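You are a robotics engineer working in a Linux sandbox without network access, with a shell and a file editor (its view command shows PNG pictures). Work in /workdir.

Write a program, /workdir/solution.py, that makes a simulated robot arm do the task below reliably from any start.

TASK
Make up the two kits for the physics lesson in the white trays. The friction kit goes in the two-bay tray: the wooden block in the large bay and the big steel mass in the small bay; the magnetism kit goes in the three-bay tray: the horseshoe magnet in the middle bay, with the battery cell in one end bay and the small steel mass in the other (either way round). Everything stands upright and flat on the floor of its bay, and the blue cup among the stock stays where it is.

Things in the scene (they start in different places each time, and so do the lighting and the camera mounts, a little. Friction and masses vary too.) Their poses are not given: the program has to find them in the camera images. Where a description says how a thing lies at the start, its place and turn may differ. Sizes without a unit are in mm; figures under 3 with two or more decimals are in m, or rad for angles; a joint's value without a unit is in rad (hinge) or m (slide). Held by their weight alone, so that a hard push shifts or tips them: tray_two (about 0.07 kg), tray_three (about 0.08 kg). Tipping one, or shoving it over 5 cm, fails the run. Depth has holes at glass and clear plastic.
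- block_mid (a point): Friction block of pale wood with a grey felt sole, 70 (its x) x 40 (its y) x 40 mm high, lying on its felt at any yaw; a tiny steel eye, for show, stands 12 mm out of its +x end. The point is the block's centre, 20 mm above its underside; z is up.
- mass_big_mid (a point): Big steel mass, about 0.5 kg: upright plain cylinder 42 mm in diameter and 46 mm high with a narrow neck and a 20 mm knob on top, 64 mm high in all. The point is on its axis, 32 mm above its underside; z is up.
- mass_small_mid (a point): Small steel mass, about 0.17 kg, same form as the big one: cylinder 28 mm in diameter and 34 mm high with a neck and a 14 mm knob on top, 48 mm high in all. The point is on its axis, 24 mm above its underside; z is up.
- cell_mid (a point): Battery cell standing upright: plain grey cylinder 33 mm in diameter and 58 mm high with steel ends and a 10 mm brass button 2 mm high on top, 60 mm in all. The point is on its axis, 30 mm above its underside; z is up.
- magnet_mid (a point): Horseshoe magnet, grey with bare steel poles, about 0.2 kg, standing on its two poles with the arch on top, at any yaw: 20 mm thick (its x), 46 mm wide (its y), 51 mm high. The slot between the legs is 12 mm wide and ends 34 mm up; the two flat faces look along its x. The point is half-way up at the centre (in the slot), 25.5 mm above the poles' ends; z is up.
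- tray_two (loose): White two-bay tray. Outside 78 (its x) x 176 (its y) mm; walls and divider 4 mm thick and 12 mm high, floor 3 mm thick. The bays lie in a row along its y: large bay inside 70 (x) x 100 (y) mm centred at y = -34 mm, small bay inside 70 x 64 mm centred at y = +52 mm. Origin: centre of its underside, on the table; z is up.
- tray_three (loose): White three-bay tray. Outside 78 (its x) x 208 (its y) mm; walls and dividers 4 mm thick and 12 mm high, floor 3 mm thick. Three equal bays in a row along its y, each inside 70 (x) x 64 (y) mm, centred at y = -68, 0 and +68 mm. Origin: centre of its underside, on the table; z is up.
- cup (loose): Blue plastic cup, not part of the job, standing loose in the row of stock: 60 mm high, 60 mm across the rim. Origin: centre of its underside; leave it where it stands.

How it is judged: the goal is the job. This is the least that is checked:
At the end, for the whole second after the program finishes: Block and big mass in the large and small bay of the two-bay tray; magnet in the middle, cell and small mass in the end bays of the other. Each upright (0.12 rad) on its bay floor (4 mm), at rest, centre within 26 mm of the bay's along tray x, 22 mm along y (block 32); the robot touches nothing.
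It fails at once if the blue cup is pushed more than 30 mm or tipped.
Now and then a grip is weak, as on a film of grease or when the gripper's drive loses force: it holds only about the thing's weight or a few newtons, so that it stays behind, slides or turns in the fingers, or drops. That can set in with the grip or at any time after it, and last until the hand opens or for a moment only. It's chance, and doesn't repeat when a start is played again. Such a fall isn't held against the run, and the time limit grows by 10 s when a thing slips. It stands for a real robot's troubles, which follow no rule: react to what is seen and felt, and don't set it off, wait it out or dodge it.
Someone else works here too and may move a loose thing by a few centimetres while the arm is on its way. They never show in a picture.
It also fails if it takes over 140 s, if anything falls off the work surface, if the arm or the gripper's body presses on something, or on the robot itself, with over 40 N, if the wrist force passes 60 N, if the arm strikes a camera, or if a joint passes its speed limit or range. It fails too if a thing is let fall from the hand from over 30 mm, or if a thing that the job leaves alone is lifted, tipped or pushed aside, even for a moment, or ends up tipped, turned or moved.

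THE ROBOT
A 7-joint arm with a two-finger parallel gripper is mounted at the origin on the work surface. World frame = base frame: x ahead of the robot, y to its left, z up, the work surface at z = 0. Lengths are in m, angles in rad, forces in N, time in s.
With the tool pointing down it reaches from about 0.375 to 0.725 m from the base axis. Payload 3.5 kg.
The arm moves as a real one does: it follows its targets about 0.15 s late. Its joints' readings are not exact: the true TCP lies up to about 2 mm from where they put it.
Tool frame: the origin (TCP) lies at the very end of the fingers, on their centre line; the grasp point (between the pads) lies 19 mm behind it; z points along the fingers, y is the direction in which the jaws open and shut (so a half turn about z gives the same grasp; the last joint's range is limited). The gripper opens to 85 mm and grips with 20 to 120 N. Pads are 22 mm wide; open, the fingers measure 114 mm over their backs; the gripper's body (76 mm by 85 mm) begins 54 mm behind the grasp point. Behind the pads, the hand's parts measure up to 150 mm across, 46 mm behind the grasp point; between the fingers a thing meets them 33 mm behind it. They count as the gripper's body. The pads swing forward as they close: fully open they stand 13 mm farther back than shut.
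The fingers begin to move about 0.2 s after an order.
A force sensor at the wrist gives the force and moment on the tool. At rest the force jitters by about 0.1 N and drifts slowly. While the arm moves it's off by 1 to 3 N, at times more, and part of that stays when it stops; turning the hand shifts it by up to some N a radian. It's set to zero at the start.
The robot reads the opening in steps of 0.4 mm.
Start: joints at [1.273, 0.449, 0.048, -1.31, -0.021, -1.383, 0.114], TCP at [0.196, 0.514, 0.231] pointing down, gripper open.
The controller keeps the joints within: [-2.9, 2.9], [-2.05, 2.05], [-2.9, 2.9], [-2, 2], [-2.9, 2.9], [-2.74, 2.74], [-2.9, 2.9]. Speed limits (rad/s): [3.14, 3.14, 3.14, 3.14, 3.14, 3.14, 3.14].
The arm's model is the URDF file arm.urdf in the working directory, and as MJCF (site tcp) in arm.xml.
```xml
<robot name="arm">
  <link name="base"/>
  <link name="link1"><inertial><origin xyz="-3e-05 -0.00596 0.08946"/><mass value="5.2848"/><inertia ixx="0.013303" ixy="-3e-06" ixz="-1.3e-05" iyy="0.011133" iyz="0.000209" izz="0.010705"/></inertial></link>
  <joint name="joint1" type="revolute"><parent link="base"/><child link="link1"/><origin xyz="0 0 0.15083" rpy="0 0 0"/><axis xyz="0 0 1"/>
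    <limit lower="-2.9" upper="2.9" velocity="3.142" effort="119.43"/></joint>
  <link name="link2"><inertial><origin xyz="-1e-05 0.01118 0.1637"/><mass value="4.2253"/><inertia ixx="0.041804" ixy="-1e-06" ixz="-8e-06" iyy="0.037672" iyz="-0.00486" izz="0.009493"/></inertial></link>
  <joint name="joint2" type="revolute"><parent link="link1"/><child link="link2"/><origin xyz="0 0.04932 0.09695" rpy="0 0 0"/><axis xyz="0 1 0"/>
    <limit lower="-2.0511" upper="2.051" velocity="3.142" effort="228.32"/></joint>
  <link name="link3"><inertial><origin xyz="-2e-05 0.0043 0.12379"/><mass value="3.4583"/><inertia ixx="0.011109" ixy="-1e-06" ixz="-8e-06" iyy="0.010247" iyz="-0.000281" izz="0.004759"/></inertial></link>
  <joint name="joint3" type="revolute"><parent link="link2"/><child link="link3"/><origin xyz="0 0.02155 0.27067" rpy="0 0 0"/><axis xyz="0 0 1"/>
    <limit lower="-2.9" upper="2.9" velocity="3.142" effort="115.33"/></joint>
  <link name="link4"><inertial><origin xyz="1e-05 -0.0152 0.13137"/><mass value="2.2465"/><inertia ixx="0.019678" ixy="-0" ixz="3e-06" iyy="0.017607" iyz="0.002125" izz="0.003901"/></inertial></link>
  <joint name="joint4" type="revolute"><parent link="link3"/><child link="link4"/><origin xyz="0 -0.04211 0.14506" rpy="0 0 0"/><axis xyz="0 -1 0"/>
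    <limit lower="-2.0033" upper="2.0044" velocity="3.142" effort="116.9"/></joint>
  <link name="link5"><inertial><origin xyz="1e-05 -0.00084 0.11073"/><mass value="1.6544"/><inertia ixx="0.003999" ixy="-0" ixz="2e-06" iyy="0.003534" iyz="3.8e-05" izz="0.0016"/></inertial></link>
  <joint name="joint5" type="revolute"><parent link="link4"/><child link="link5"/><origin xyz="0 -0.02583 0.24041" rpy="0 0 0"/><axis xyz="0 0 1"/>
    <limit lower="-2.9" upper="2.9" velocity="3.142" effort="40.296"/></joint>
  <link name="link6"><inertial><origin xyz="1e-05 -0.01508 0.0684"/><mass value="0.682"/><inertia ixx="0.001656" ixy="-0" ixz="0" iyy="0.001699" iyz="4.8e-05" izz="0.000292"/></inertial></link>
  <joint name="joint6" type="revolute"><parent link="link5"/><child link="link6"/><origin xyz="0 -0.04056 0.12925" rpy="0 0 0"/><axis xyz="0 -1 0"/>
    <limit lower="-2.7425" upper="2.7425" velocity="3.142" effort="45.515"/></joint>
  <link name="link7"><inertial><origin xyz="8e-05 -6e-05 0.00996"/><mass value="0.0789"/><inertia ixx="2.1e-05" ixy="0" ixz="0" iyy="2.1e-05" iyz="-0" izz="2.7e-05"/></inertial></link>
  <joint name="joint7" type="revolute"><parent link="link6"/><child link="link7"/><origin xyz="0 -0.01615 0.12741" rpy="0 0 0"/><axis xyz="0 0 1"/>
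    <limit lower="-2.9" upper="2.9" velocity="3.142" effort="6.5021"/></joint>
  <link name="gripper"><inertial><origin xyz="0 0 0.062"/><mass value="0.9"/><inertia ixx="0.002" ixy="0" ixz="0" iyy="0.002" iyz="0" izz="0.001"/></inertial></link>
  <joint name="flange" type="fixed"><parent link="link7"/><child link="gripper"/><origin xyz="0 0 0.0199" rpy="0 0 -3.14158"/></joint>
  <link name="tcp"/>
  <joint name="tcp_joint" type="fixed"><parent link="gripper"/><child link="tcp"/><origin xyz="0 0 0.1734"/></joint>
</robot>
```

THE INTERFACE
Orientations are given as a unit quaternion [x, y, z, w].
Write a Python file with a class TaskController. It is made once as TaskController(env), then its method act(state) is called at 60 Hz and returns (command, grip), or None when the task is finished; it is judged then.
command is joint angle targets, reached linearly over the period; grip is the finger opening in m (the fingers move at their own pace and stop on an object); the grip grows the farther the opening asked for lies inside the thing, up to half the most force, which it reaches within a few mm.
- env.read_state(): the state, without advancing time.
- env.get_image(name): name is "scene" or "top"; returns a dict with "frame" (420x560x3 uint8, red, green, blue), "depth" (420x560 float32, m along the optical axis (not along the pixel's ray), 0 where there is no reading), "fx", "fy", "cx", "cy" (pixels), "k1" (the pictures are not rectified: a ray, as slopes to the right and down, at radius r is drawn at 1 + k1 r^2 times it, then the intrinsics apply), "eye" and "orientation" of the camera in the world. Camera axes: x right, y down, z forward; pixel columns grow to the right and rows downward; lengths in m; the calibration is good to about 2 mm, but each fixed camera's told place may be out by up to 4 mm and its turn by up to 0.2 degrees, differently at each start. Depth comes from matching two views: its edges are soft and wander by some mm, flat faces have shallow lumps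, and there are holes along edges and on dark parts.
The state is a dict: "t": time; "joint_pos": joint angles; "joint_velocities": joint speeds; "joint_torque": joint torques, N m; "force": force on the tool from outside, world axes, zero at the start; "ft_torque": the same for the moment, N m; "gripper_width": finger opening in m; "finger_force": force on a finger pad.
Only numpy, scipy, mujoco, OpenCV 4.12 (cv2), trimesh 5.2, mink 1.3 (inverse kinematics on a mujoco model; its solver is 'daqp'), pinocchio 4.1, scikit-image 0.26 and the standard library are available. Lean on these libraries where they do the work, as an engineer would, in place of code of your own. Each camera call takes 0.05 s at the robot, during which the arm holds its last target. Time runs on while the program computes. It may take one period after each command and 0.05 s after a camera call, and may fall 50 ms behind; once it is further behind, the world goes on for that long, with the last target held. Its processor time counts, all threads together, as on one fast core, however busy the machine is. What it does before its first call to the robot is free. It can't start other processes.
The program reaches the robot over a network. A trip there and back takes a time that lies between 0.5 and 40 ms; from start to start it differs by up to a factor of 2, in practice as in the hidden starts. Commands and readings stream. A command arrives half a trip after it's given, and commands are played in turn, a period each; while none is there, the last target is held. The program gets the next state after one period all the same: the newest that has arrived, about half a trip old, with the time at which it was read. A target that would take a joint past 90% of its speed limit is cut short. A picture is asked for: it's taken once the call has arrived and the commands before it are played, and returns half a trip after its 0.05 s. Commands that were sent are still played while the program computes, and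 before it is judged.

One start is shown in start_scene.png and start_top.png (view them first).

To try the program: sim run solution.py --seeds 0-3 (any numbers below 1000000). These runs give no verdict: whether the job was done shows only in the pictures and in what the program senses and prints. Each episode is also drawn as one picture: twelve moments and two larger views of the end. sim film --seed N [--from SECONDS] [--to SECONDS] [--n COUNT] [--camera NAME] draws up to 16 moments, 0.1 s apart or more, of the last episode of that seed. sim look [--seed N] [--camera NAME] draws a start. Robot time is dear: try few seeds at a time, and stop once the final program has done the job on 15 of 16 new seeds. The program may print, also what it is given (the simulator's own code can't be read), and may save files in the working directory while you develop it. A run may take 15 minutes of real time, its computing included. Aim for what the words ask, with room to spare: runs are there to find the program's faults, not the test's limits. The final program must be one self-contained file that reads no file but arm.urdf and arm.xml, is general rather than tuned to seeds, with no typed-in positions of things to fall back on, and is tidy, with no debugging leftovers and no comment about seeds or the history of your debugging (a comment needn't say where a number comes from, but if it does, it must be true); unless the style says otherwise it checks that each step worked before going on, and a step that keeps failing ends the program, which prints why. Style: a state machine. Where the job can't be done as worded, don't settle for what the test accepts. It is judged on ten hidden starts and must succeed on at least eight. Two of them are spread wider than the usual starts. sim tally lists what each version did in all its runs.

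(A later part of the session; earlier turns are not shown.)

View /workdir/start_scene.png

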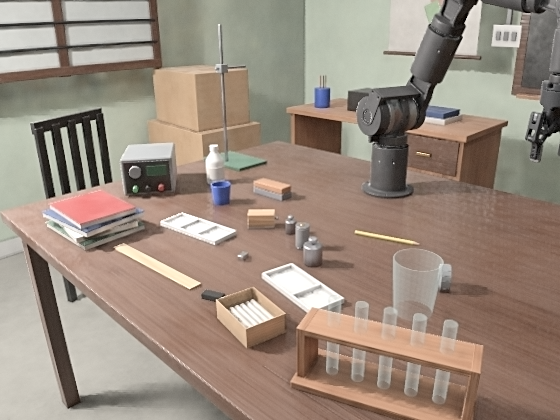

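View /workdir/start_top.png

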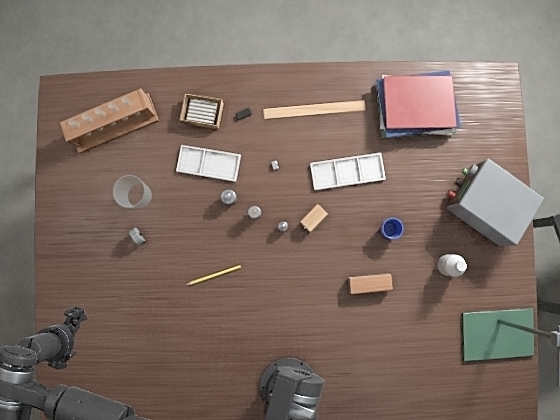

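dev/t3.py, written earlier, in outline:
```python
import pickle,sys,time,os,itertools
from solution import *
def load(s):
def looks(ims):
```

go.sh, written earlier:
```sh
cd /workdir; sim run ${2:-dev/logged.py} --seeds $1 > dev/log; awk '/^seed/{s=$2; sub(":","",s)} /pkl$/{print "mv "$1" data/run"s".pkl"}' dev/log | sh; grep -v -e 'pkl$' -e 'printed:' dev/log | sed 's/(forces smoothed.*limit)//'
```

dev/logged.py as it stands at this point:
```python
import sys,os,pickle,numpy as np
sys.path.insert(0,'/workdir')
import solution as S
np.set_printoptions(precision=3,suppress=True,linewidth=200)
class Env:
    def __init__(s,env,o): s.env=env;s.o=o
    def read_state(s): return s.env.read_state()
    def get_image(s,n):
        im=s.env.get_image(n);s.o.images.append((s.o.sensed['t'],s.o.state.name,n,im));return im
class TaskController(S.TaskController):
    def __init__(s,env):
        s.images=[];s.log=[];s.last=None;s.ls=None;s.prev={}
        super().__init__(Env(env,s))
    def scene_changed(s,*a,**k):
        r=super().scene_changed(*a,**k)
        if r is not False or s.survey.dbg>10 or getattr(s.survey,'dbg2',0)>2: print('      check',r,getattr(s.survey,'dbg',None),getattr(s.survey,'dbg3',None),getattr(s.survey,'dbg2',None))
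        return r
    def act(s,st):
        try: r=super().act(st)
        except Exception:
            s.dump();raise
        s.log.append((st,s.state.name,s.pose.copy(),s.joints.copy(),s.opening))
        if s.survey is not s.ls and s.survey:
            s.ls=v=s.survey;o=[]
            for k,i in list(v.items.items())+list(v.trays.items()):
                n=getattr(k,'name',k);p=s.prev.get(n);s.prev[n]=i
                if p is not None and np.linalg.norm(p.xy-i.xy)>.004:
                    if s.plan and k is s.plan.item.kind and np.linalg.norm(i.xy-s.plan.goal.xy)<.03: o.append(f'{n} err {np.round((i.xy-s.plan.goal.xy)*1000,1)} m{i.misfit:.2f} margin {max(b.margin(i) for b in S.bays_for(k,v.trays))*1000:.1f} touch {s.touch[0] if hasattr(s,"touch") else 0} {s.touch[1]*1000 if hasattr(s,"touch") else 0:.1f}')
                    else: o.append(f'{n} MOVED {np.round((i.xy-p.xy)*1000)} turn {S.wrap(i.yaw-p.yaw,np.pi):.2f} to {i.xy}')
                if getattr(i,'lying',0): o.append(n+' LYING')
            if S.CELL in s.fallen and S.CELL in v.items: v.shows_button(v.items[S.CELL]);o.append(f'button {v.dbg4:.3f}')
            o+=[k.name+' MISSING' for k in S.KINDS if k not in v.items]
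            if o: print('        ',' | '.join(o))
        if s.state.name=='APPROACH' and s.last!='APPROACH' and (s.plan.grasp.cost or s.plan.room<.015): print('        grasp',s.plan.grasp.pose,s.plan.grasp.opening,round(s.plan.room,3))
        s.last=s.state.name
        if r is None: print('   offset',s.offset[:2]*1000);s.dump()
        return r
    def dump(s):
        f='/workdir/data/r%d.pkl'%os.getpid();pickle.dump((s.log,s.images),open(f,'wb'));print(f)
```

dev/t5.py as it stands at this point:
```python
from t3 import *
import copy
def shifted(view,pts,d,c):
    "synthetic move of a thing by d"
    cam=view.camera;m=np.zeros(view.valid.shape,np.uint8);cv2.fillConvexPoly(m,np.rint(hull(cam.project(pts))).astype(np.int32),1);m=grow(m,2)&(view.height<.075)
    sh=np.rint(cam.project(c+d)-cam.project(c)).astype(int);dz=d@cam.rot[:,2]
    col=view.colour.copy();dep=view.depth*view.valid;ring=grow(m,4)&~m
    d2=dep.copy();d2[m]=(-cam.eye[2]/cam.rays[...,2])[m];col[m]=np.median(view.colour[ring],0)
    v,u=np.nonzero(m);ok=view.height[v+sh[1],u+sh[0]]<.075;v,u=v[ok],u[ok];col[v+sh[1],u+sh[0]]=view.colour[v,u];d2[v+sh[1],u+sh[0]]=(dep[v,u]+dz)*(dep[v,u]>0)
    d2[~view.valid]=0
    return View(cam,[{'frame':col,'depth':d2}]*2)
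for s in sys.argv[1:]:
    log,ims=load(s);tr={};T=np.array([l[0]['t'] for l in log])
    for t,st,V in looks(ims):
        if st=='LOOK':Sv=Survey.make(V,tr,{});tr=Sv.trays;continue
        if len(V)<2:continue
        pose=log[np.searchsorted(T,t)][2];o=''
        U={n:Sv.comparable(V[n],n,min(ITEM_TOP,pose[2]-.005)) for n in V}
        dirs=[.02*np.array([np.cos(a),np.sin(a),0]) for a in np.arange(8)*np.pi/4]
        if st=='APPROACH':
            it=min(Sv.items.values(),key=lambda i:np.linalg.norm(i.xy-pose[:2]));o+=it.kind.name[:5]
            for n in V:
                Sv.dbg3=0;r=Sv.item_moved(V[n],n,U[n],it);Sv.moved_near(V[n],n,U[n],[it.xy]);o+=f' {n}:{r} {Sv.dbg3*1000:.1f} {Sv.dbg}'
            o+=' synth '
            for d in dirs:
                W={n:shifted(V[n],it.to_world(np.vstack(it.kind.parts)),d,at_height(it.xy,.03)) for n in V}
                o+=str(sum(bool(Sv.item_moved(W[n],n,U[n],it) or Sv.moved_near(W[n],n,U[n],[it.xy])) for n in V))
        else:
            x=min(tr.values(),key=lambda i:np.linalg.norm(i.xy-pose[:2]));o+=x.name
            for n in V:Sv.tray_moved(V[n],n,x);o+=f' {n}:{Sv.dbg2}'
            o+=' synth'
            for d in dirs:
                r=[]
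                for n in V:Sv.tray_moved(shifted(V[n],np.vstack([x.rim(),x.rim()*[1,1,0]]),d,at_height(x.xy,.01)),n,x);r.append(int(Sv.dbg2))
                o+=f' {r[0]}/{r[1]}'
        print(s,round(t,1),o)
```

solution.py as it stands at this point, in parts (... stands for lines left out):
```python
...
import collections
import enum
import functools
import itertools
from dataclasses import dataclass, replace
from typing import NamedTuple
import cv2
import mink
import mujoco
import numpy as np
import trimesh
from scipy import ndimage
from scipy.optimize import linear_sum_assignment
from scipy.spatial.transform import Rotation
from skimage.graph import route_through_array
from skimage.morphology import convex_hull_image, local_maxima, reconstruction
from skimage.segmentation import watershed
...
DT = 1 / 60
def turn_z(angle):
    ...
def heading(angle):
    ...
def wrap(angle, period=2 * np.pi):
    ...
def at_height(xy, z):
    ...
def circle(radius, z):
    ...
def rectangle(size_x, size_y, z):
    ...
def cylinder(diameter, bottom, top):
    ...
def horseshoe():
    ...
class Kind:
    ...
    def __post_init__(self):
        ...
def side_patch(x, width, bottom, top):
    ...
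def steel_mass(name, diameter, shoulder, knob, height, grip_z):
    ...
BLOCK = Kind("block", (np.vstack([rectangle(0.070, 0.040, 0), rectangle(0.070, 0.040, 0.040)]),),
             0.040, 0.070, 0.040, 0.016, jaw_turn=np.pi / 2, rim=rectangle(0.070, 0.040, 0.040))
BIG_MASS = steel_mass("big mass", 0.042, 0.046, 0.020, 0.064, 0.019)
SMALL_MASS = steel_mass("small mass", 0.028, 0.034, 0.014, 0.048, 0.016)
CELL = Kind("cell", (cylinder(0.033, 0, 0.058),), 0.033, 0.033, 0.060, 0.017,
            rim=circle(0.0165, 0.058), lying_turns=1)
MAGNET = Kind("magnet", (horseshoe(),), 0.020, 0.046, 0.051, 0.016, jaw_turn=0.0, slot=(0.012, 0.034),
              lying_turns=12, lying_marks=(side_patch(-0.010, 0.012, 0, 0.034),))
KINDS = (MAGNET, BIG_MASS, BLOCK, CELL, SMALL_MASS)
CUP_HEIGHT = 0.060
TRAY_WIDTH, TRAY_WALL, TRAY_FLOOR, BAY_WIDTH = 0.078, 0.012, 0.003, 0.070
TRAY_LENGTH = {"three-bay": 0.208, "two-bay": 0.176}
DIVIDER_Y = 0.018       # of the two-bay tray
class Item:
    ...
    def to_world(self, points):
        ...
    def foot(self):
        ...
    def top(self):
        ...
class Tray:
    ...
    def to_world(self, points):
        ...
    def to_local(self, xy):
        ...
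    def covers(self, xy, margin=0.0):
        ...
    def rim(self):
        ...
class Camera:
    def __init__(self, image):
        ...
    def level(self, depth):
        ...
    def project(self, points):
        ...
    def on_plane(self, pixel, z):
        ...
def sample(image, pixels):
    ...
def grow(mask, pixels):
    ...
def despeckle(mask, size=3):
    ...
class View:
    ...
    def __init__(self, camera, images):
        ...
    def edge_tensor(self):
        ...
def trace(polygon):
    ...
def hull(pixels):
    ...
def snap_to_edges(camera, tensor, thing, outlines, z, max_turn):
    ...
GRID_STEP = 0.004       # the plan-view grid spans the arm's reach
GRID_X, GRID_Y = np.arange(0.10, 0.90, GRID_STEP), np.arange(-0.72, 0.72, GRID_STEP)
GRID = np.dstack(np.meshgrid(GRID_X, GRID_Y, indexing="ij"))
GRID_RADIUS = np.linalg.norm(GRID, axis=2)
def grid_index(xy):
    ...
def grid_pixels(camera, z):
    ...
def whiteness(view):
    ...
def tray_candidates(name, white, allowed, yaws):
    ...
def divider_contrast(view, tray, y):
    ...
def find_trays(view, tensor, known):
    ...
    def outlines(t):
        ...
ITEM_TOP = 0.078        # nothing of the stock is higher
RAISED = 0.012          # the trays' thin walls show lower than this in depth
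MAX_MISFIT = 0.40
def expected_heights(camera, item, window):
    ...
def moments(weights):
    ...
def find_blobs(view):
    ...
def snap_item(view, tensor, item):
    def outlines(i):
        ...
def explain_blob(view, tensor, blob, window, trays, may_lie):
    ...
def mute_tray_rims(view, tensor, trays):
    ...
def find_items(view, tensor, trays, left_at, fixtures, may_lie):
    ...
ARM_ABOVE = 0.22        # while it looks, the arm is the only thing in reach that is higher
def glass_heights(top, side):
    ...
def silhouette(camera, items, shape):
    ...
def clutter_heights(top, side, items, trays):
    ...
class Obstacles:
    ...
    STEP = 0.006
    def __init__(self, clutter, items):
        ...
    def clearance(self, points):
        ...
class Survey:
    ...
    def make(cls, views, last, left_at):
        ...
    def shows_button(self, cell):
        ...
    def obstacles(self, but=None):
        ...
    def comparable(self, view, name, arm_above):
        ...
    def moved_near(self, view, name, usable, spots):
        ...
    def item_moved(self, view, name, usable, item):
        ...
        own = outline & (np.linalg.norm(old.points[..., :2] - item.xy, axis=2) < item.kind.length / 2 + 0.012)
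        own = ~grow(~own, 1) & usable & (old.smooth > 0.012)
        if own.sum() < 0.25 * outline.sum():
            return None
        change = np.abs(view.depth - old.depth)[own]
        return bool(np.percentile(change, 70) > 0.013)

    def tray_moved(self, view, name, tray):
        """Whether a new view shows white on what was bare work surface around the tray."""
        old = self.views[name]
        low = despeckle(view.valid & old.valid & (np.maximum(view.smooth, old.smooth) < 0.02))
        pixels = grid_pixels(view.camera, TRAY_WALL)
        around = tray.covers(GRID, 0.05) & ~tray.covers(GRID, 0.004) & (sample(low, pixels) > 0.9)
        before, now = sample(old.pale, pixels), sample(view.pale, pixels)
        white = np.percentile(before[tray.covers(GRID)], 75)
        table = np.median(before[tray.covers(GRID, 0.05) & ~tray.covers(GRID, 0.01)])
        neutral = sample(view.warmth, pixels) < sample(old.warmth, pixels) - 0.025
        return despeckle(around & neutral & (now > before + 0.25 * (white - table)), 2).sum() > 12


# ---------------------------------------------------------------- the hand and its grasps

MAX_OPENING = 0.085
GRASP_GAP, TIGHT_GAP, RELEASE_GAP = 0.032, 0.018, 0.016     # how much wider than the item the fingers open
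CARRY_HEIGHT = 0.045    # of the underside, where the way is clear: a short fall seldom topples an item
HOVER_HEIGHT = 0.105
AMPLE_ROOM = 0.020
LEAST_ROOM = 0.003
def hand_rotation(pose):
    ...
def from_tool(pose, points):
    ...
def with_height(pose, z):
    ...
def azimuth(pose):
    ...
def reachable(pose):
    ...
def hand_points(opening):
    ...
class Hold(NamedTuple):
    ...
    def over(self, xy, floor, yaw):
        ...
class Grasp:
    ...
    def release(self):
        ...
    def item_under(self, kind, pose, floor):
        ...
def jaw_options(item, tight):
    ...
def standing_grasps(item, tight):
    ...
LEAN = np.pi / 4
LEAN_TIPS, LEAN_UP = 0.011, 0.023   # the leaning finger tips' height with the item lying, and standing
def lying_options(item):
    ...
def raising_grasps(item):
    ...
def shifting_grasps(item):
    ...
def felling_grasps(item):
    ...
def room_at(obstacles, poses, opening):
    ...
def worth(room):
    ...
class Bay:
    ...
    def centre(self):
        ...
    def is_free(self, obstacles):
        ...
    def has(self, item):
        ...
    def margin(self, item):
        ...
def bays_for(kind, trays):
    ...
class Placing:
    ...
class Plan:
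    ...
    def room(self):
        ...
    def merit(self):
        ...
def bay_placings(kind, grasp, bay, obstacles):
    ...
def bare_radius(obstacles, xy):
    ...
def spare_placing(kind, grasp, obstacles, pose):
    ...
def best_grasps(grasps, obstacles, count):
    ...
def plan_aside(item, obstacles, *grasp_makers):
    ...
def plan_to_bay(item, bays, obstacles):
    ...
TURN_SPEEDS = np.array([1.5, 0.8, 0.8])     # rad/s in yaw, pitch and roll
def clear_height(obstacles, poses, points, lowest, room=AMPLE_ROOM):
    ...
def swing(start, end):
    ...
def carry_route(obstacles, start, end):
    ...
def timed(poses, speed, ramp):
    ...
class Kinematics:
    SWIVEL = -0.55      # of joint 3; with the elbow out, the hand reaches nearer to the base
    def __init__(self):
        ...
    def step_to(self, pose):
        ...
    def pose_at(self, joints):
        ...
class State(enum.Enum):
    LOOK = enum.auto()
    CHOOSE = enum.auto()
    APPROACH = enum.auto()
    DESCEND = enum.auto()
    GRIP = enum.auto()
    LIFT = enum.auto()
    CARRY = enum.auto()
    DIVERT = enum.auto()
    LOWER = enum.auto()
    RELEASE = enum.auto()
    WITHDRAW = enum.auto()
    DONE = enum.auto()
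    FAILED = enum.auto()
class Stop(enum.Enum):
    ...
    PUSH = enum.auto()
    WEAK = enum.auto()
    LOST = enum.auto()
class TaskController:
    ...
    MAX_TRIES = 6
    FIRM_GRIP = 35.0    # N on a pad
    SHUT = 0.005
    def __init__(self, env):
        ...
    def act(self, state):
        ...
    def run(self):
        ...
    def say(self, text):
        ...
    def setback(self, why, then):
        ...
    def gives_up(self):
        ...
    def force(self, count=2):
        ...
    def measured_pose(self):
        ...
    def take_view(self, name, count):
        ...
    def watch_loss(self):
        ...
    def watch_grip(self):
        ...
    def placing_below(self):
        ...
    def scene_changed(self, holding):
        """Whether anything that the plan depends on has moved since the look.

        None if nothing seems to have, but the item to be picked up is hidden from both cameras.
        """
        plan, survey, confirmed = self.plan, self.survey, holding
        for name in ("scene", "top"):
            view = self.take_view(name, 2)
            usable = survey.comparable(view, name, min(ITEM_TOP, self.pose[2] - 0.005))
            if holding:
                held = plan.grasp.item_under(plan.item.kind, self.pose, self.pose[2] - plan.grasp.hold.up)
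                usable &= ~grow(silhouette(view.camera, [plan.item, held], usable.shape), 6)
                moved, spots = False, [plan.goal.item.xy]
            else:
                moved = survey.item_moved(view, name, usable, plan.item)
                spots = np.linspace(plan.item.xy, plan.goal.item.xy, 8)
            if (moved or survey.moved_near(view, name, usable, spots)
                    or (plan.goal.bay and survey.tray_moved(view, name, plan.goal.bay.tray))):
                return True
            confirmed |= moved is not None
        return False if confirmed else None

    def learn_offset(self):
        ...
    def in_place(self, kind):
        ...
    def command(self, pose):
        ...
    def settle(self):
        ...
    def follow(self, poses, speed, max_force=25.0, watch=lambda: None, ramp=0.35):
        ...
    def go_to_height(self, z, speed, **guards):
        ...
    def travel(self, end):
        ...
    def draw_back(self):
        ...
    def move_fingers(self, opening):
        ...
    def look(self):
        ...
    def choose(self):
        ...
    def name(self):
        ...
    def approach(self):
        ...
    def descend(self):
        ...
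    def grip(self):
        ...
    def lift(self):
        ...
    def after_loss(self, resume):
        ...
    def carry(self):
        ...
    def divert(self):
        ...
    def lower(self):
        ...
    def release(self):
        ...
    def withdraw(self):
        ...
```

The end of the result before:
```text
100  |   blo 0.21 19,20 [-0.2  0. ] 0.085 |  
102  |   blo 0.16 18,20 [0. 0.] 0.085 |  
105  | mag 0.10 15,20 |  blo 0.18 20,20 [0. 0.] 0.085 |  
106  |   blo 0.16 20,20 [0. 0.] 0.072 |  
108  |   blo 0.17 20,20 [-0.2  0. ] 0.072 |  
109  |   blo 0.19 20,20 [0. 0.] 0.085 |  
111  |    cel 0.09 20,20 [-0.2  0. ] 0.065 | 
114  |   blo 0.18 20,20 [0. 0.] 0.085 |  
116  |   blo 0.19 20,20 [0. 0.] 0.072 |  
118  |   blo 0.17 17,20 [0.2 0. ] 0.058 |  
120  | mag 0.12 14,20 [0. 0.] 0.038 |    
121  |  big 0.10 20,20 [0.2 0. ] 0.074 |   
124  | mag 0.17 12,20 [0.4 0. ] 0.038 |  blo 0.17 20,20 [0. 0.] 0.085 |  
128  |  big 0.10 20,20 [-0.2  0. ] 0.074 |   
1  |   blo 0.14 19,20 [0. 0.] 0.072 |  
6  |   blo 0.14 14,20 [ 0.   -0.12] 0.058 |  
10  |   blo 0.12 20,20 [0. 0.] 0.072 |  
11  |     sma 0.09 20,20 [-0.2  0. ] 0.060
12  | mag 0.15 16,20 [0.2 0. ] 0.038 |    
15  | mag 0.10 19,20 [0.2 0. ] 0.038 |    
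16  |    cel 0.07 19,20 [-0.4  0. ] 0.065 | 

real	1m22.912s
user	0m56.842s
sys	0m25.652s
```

```bash
cd /workdir; python - <<'E'
s=open('dev/logged.py').read()
a=s.index("    def scene_changed");b=s.index("    def act")
s=s[:a]+'''    def release(s):
        s.touch=(0,s.pose[2]-s.plan.goal.pose[2]);return (yield from super().release())
    def scene_changed(s,**k):
        r=super().scene_changed(**k)
        if r is None: print('        hidden')
        return r
'''+s[b:]
s=s.replace("v.shows_button(v.items[S.CELL]);o.append(f'button {v.dbg4:.3f}')","o.append(f'button {v.shows_button(v.items[S.CELL])}')").replace('carry {getattr(s,"dbg_z",0)*1000:.0f} ','')
open('dev/logged.py','w').write(s)
E
rm -rf data/run2 data/run13 data/run19 data/run4 data/run5; sh dev/go.sh 100,105,114,124
```

```text
seed 100: ran (73.85 s, 5.03 s of it while the program computed)
  peaks : {'wrist_N': 20.25, 'joint_speed': 0.72}
       0.9 s  fetching the magnet
             magnet err [-1.9 -1.7] m0.11 margin 9.5 touch 0.4
      17.0 s  fetching the big mass
             big mass err [ 0.2 -0.9] m0.16 margin 10.2 touch 0.6
      31.5 s  fetching the cell
             cell err [0.8 0.9] m0.10 margin 14.8 touch 0.3
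      44.8 s  fetching the small mass
             small mass err [-2.6  1.8] m0.12 margin 15.8 touch 0.5
      57.3 s  fetching the block
            grasp [ 0.515  0.318  0.022 -0.65   0.6    0.   ] 0.057999999999999996 0.004
             block err [0.7 0.2] m0.15 margin 14.3 touch -0.0
      72.4 s  both kits are made up
       offset [ 0.144 -1.615]
seed 105: ran (77.13 s, 7.08 s of it while the program computed)
  peaks : {'wrist_N': 19.39, 'joint_speed': 0.68}; upsets: ['block was moved 29 mm at 3.0 s']
       1.0 s  fetching the magnet
       3.2 s  things moved before the magnet was reached
             block MOVED [23. 19.] turn 0.00 to [ 0.495 -0.193]
       6.6 s  fetching the magnet
            grasp [ 0.497 -0.061  0.016  0.611  0.     0.   ] 0.038 0.02
             magnet err [-5.   4.8] m0.11 margin 6.9 touch 0.4
      19.4 s  fetching the big mass
             big mass err [ 0.3 -2.7] m0.13 margin 8.3 touch 0.6
      33.6 s  fetching the cell
             cell err [1.2 1.5] m0.11 margin 13.4 touch 0.6
      47.5 s  fetching the small mass
             small mass err [0.  1.6] m0.18 margin 16.5 touch 0.7
      60.4 s  fetching the block
            grasp [ 0.517 -0.185  0.016  0.336  0.     0.   ] 0.057999999999999996 0.01
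             block err [ 0.9 -3.4] m0.17 margin 11.5 touch 0.5
      75.6 s  both kits are made up
       offset [1.602 3.571]
seed 114: ran (141.29 s, 9.84 s of it while the program computed)
  peaks : {'wrist_N': 28.34, 'joint_speed': 0.7}
       0.9 s  fetching the magnet
             magnet err [-1.4 -1.3] m0.11 margin 10.8 touch 0.3
      14.9 s  fetching the big mass
             big mass err [-3.1  1.7] m0.11 margin 8.1 touch 0.9
      29.0 s  fetching the cell
             cell err [0.  0.1] m0.11 margin 15.4 touch 0.4
      42.8 s  fetching the small mass
             small mass err [0.8 1.7] m0.10 margin 16.1 touch 0.6
      57.3 s  fetching the block
            grasp [0.518 0.156 0.016 1.127 0.    0.   ] 0.085 0.008
      64.2 s  things moved while the block was carried
             block err [ 1.  -2.5] m0.15 margin -124.5 touch 0.7
      72.0 s  fetching the block
      79.0 s  things moved while the block was carried
      80.7 s  the block began to slip as it was carried
             block err [-0.9 -0. ] m0.15 margin -75.9 touch -1.6
      87.4 s  fetching the block
      94.1 s  things moved while the block was carried
             block err [-0.8 -1.5] m0.14 margin -125.4 touch 0.2
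     102.2 s  fetching the block
     109.2 s  things moved while the block was carried
     117.4 s  fetching the block
     124.6 s  things moved while the block was carried
     132.7 s  fetching the block
     139.7 s  things moved while the block was carried
     139.7 s  giving up after 6 tries: things moved while the block was carried
       offset [-2.466 -0.326]
seed 124: ran (111.59 s, 8.57 s of it while the program computed)
  peaks : {'wrist_N': 23.18, 'joint_speed': 0.64}
       2.0 s  fetching the big mass
             big mass err [2.5 0.1] m0.10 margin 10.8 touch 0.8
      16.4 s  fetching the magnet
             magnet err [0.6 1.6] m0.10 margin 10.2 touch 0.4
      29.4 s  fetching the block
      37.1 s  things moved while the block was carried
             block err [ 2.9 -1.7] m0.18 margin -122.9 touch 0.3
      45.3 s  fetching the block
             block err [2.6 0.3] m0.13 margin 12.2 touch 0.6
      58.9 s  fetching the cell
             cell err [ 0.9 -1.9] m0.10 margin 14.2 touch 0.4
      72.2 s  fetching the small mass
      77.2 s  the small mass began to slip as it was lifted
      81.7 s  fetching the small mass
      88.1 s  the small mass began to slip as it was carried
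             small mass err [-0.1 -0.5] m0.14 margin -134.0 touch -0.6
      93.7 s  fetching the small mass
            hidden
             small mass err [-0.3  0.8] m0.13 margin 17.2 touch 0.5
     110.0 s  both kits are made up
       offset [3.139 1.067]
seed 100 drawn, picture: /workdir/pics/film_68_100.png
seed 105 drawn, picture: /workdir/pics/film_68_105.png
seed 114 drawn, picture: /workdir/pics/film_68_114.png
seed 124 drawn, picture: /workdir/pics/film_68_124.png
4 run
```

```bash
cd /workdir; cat > dev/t7.py <<'E'
from t3 import *
rows=[]
for s,ts in(('114',(64,94)),('124',(37,))):
    log,ims=load(s);Sv=None;T=np.array([l[0]['t'] for l in log])
    for t,st,V in looks(ims):
        if st=='LOOK':Sv=Survey.make(V,Sv,{});continue
        if st=='CARRY' and min(abs(t-x) for x in ts)<1:
            pose=log[np.searchsorted(T,t)][2];it=Sv.items[BLOCK];tr=Sv.trays['two-bay'];held=Item(BLOCK,pose[:2],tr.yaw+np.pi/2,pose[2]-.016)
            for n,v in V.items():
                u=Sv.comparable(v,n,min(ITEM_TOP,pose[2]-.005));sil=grow(silhouette(v.camera,[it,held],u.shape),6);old=Sv.views[n]
                ch=despeckle(u&~sil&(np.abs(v.smooth-old.smooth)>.016));print(s,t,n,pose.round(3),Sv.moved_near(v,n,u&~sil,[pose[:2]]),Sv.tray_moved(v,n,tr),ch.sum(),v.smooth[ch].round(3)[:8],old.smooth[ch].round(3)[:8])
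                a,b=v.camera.project(pose[:3]).astype(int);sl=np.s_[b-60:b+60,a-70:a+70]
                cm=lambda z:cv2.applyColorMap(np.clip(z/.1*255,0,255).astype(np.uint8),cv2.COLORMAP_TURBO)
                F=v.colour[...,::-1].astype(np.uint8).copy();F[~u|sil]//=2;F[ch]=(0,0,255)
                rows.append(np.hstack([x[sl] for x in(old.colour[...,::-1].astype(np.uint8),F,cm(old.height),cm(v.height))]))
cv2.imwrite('dev/m.png',cv2.resize(np.vstack(rows),None,fx=3,fy=3,interpolation=0))
E
python dev/t7.py
```

View /workdir/dev/m.png

```text
114 64.15 scene [0.613 0.218 0.061 0.244 0.    0.   ] False True 78 [-0.059 -0.029 -0.001 -0.075 -0.046 -0.015 -0.088 -0.061] [-0.041 -0.008  0.017 -0.053 -0.019  0.005 -0.066 -0.025]
114 94.1167 scene [ 0.613  0.218  0.061  1.815  0.    -0.   ] False True 114 [-0.062 -0.058 -0.119 -0.067 -0.061 -0.123 -0.071 -0.064] [-0.093 -0.116 -0.141 -0.1   -0.124 -0.149 -0.098 -0.115]
124 37.1083 scene [ 0.658 -0.118  0.061 -1.431  0.     0.   ] False True 209 [-0.207 -0.223 -0.237 -0.214 -0.233 -0.248 -0.219 -0.24 ] [-0.167 -0.137 -0.202 -0.162 -0.119 -0.198 -0.163 -0.119]
```

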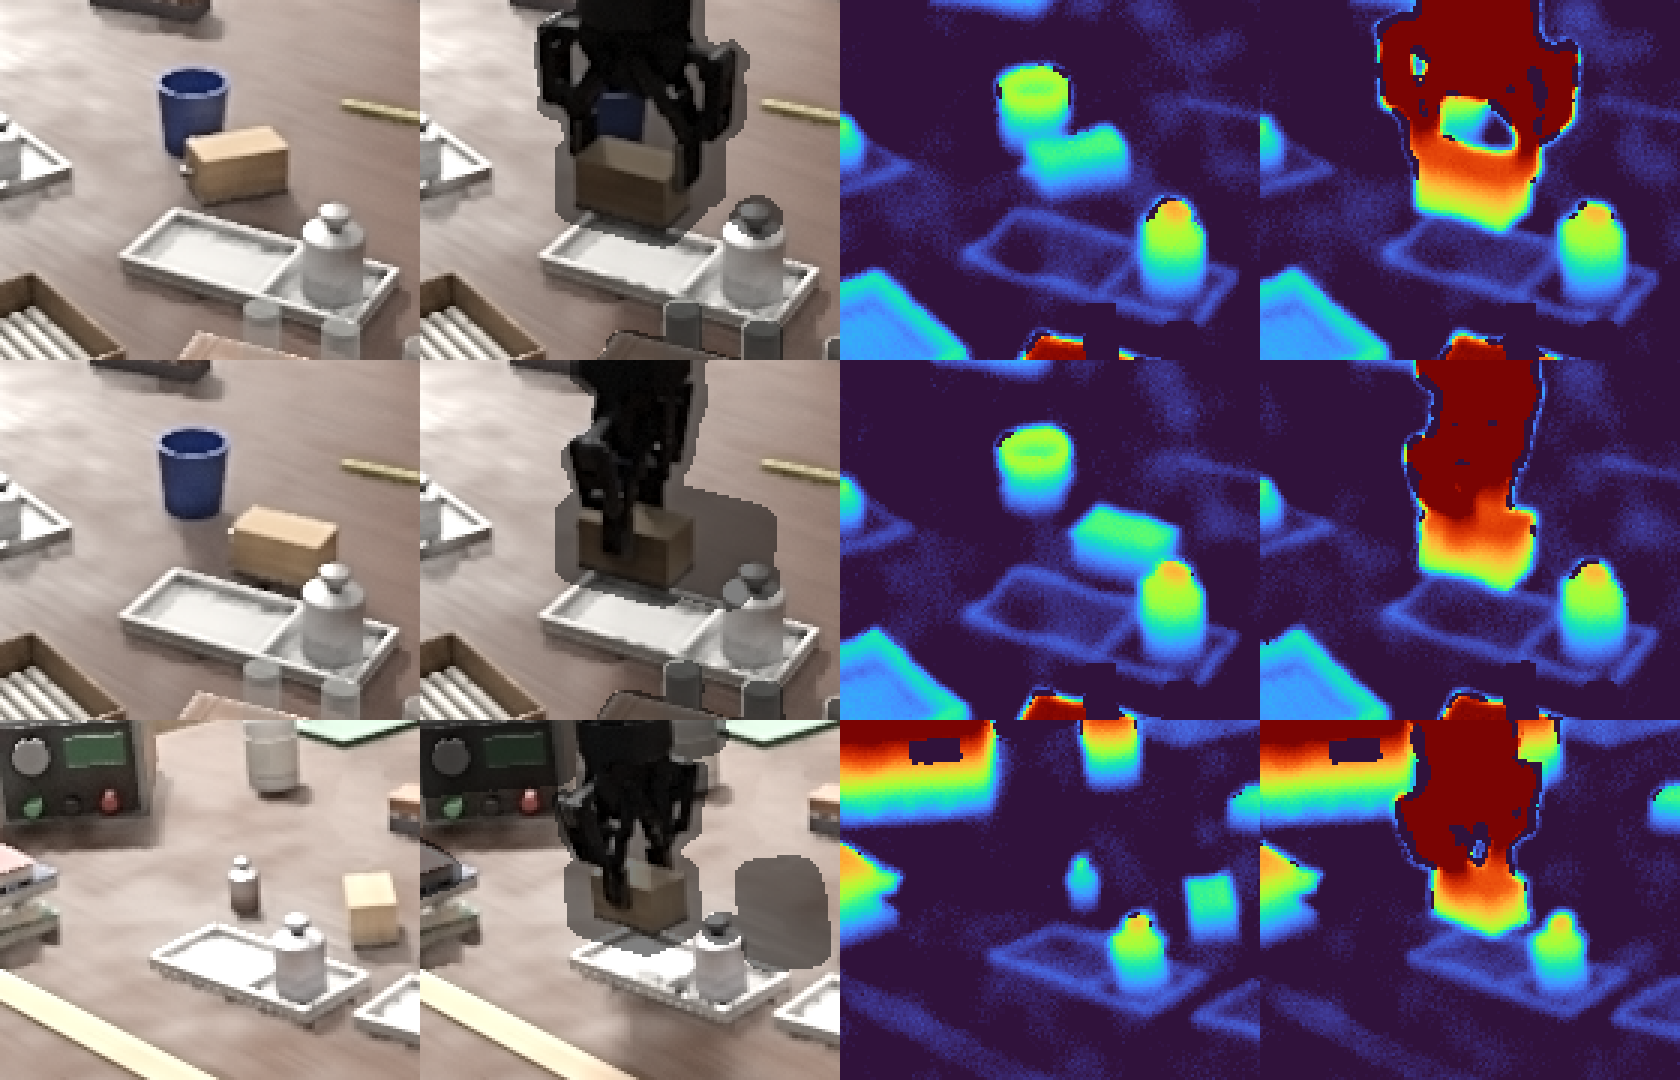

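```bash
cd /workdir; python - <<'E'
s=open('solution.py').read()
def rep(a,b):
    global s
    assert s.count(a)==1,(s.count(a),a)
    s=s.replace(a,b)
def between(a,b,new):
    global s
    i=s.index(a);j=s.index(b,i) if b else len(s)
    s=s[:i]+new+s[j:]
between('    def tray_moved','# ---------------------------------------------------------------- the hand and','''    def tray_moved(self, view, name, usable, tray):
        """Whether a new view shows the tray's white beside it, and the work surface's brown in its place."""
        old = self.views[name]
        pixels = grid_pixels(view.camera, TRAY_WALL)
        seen = sample(despeckle(usable & (np.maximum(view.smooth, old.smooth) < 0.02)), pixels) > 0.9
        warmer = sample(view.warmth - old.warmth, pixels)
        paler = sample(view.pale - old.pale, pixels)
        beside = tray.covers(GRID, 0.05) & ~tray.covers(GRID, 0.002)
        covered = despeckle(seen & beside & (warmer < -0.02) & (paler > 0), 2)
        bared = despeckle(seen & tray.covers(GRID, 0.002) & (warmer > 0.02) & (paler < 0), 2)
        self.dbg2 = (int(covered.sum()), int(bared.sum()))  #DBG
        return min(covered.sum(), bared.sum()) > 10


''')
rep("tray_moved(view, name, plan.goal.bay.tray)","tray_moved(view, name, usable, plan.goal.bay.tray)")
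open('solution.py','w').write(s)
s=open('dev/t5.py').read()
s=s.replace("Sv=Survey.make(V,tr,{});tr=Sv.trays","Sv=Survey.make(V,Sv,{});tr=Sv.trays").replace("tr={};","tr={};Sv=None;").replace("if len(V)<2:continue","").replace("if st=='APPROACH':","if st=='APPROACH': continue\n        if 0:")
s=s.replace("            for n in V:Sv.tray_moved(V[n],n,x)","""            last=max(l[0]['t'] for l in log if l[1]=='GRIP' and l[0]['t']<t);gp=log[np.searchsorted(T,last)][2];it=min(Sv.items.values(),key=lambda i:np.linalg.norm(i.xy-gp[:2]))
            held=Item(it.kind,pose[:2],it.yaw+pose[3]-gp[3],pose[2]-gp[2])
            for n in V:U[n]&=~grow(silhouette(V[n].camera,[it,held],U[n].shape),6)
            for n in V:Sv.tray_moved(V[n],n,U[n],x)""").replace(",n,x);r.append(int(Sv.dbg2))",",n,U[n],x);r.append(min(Sv.dbg2))").replace("f' {r[0]}/{r[1]}'","' '+'/'.join(map(str,r))")
open('dev/t5.py','w').write(s)
E
python dev/t5.py 0 6 16 21 100 105 114 124
```

```text
0 20.2 three-bay top:(0, 0) scene:(0, 0) synth 8/113 4/96 6/45 52/172 8/190 8/143 8/61 87/116
0 31.9 two-bay top:(0, 0) scene:(0, 0) synth 111/114 95/129 35/112 138/204 101/144 95/173 36/85 142/118
0 44.8 two-bay top:(0, 0) scene:(0, 0) synth 0/37 0/63 0/54 11/153 0/65 0/54 0/56 25/84
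0 59.5 three-bay top:(0, 0) scene:(0, 0) synth 133/56 86/73 0/80 127/164 131/102 97/135 6/72 123/75
0 72.7 three-bay top:(10, 0) scene:(0, 0) synth 53/53 69/57 31/37 78/131 65/80 46/81 14/38 96/49
6 8.2 three-bay top:(0, 0) scene:(0, 0) synth 41/294 27/255 0/180 96/80 50/78 34/82 10/112 98/228
6 21.0 two-bay top:(0, 0) scene:(0, 0) synth 173/131 126/153 0/47 126/64 163/70 119/19 0/28 131/87
6 33.3 three-bay top:(0, 0) scene:(0, 0) synth 45/193 60/197 45/135 32/45 51/53 54/75 4/101 28/170
6 45.1 three-bay top:(0, 0) scene:(0, 0) synth 147/111 129/103 44/69 116/36 149/34 126/55 40/99 132/115
6 60.9 two-bay top:(0, 0) scene:(0, 0) synth 32/37 6/81 0/48 11/29 0/34 0/21 0/28 49/41
16 15.8 three-bay top:(0, 0) scene:(0, 0) synth 85/179 51/161 38/87 143/223 85/164 60/149 32/67 136/149
16 27.8 two-bay top:(0, 0) scene:(4, 0) synth 93/38 57/41 57/65 124/127 80/57 62/44 44/62 132/60
16 43.2 two-bay top:(0, 0) scene:(0, 0) synth 12/43 18/40 8/49 8/96 14/59 21/47 23/47 29/45
16 59.2 three-bay top:(0, 0) scene:(0, 0) synth 4/134 4/149 13/69 25/202 6/127 8/124 20/72 41/131
16 81.1 three-bay top:(10, 0) scene:(0, 0) synth 115/68 64/95 14/54 107/159 128/51 73/80 14/72 127/88
21 8.6 two-bay top:(0, 0) scene:(0, 0) synth 104/137 90/136 36/92 145/154 106/172 100/217 31/107 143/116
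21 21.7 three-bay top:(0, 0) scene:(0, 0) synth 116/97 72/46 0/38 137/178 105/153 77/170 4/96 152/116
21 35.3 three-bay top:(0, 0) scene:(0, 0) synth 10/50 14/20 18/35 56/138 15/67 15/102 15/87 53/100
21 47.6 three-bay top:(0, 4) scene:(0, 0) synth 67/47 76/34 36/31 96/142 57/70 25/87 0/79 57/94
21 71.3 two-bay top:(0, 0) scene:(0, 0) synth 83/81 104/77 4/46 73/115 96/103 90/86 4/75 43/93
100 10.5 three-bay top:(0, 0) scene:(0, 4) synth 10/189 4/224 4/128 33/100 8/177 13/130 0/63 52/152
100 25.5 two-bay top:(0, 0) scene:(0, 0) synth 123/123 56/149 0/140 148/161 114/107 66/29 8/62 140/70
100 38.9 three-bay top:(0, 0) scene:(0, 0) synth 16/133 75/162 36/73 55/63 36/153 28/100 0/55 52/118
100 51.3 three-bay top:(0, 0) scene:(0, 0) synth 111/51 81/87 4/69 82/68 103/123 107/82 40/60 111/73
100 66.0 two-bay top:(0, 0) scene:(0, 0) synth 121/85 79/82 18/67 86/123 104/67 83/15 0/46 117/38
105 13.4 three-bay top:(0, 0) scene:(0, 0) synth 32/146 12/151 0/83 87/156 29/185 15/160 20/105 89/185
105 27.1 two-bay top:(0, 0) scene:(0, 0) synth 105/106 77/115 24/94 156/141 134/94 96/165 14/99 159/136
105 41.1 three-bay top:(0, 0) scene:(0, 0) synth 146/88 117/95 7/83 141/117 153/123 145/143 33/116 156/103
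105 54.3 three-bay top:(0, 0) scene:(0, 0) synth 46/69 81/102 52/86 65/81 57/64 78/59 42/39 62/118
105 68.9 two-bay top:(0, 0) scene:(0, 0) synth 25/36 23/46 0/50 63/103 21/45 40/77 32/79 87/102
114 8.4 three-bay top:(0, 0) scene:(8, 0) synth 33/38 27/14 18/8 67/91 25/92 11/30 30/29 86/17
114 22.4 two-bay top:(0, 0) scene:(0, 0) synth 167/141 120/168 22/90 113/104 164/134 140/93 26/55 100/125
114 36.2 three-bay top:(0, 0) scene:(0, 0) synth 49/18 68/8 26/12 52/52 66/58 49/22 32/25 46/4
114 50.9 three-bay top:(0, 0) scene:(0, 0) synth 113/12 63/4 40/0 169/35 131/36 90/27 32/35 168/4
114 64.2 two-bay scene:(8, 0) synth 29 47 33 42 109 49 45 60
114 79.0 two-bay scene:(72, 0) synth 22 38 31 49 125 88 45 55
114 94.1 two-bay scene:(0, 0) synth 9 20 31 49 91 43 46 57
114 109.2 two-bay scene:(71, 0) synth 22 40 31 49 125 89 45 54
114 124.6 two-bay scene:(36, 0) synth 22 40 31 45 124 83 45 55
114 139.7 two-bay scene:(62, 0) synth 23 40 32 45 122 90 49 57
124 9.5 two-bay top:(0, 0) scene:(0, 0) synth 104/70 68/82 4/57 150/120 129/64 98/16 10/36 110/58
124 23.5 three-bay top:(0, 0) scene:(0, 0) synth 73/119 43/129 4/122 117/190 70/211 54/178 35/79 127/58
124 37.1 two-bay scene:(0, 0) synth 20 20 26 89 8 10 22 32
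124 52.3 two-bay top:(4, 0) scene:(0, 0) synth 10/27 10/36 6/28 6/107 0/38 0/32 0/20 8/32
124 66.0 three-bay top:(0, 0) scene:(0, 0) synth 186/70 137/104 14/122 134/162 178/171 143/130 50/75 135/59
124 104.2 three-bay top:(0, 0) scene:(0, 0) synth 20/57 36/67 33/79 44/158 44/184 38/139 42/66 28/59
```

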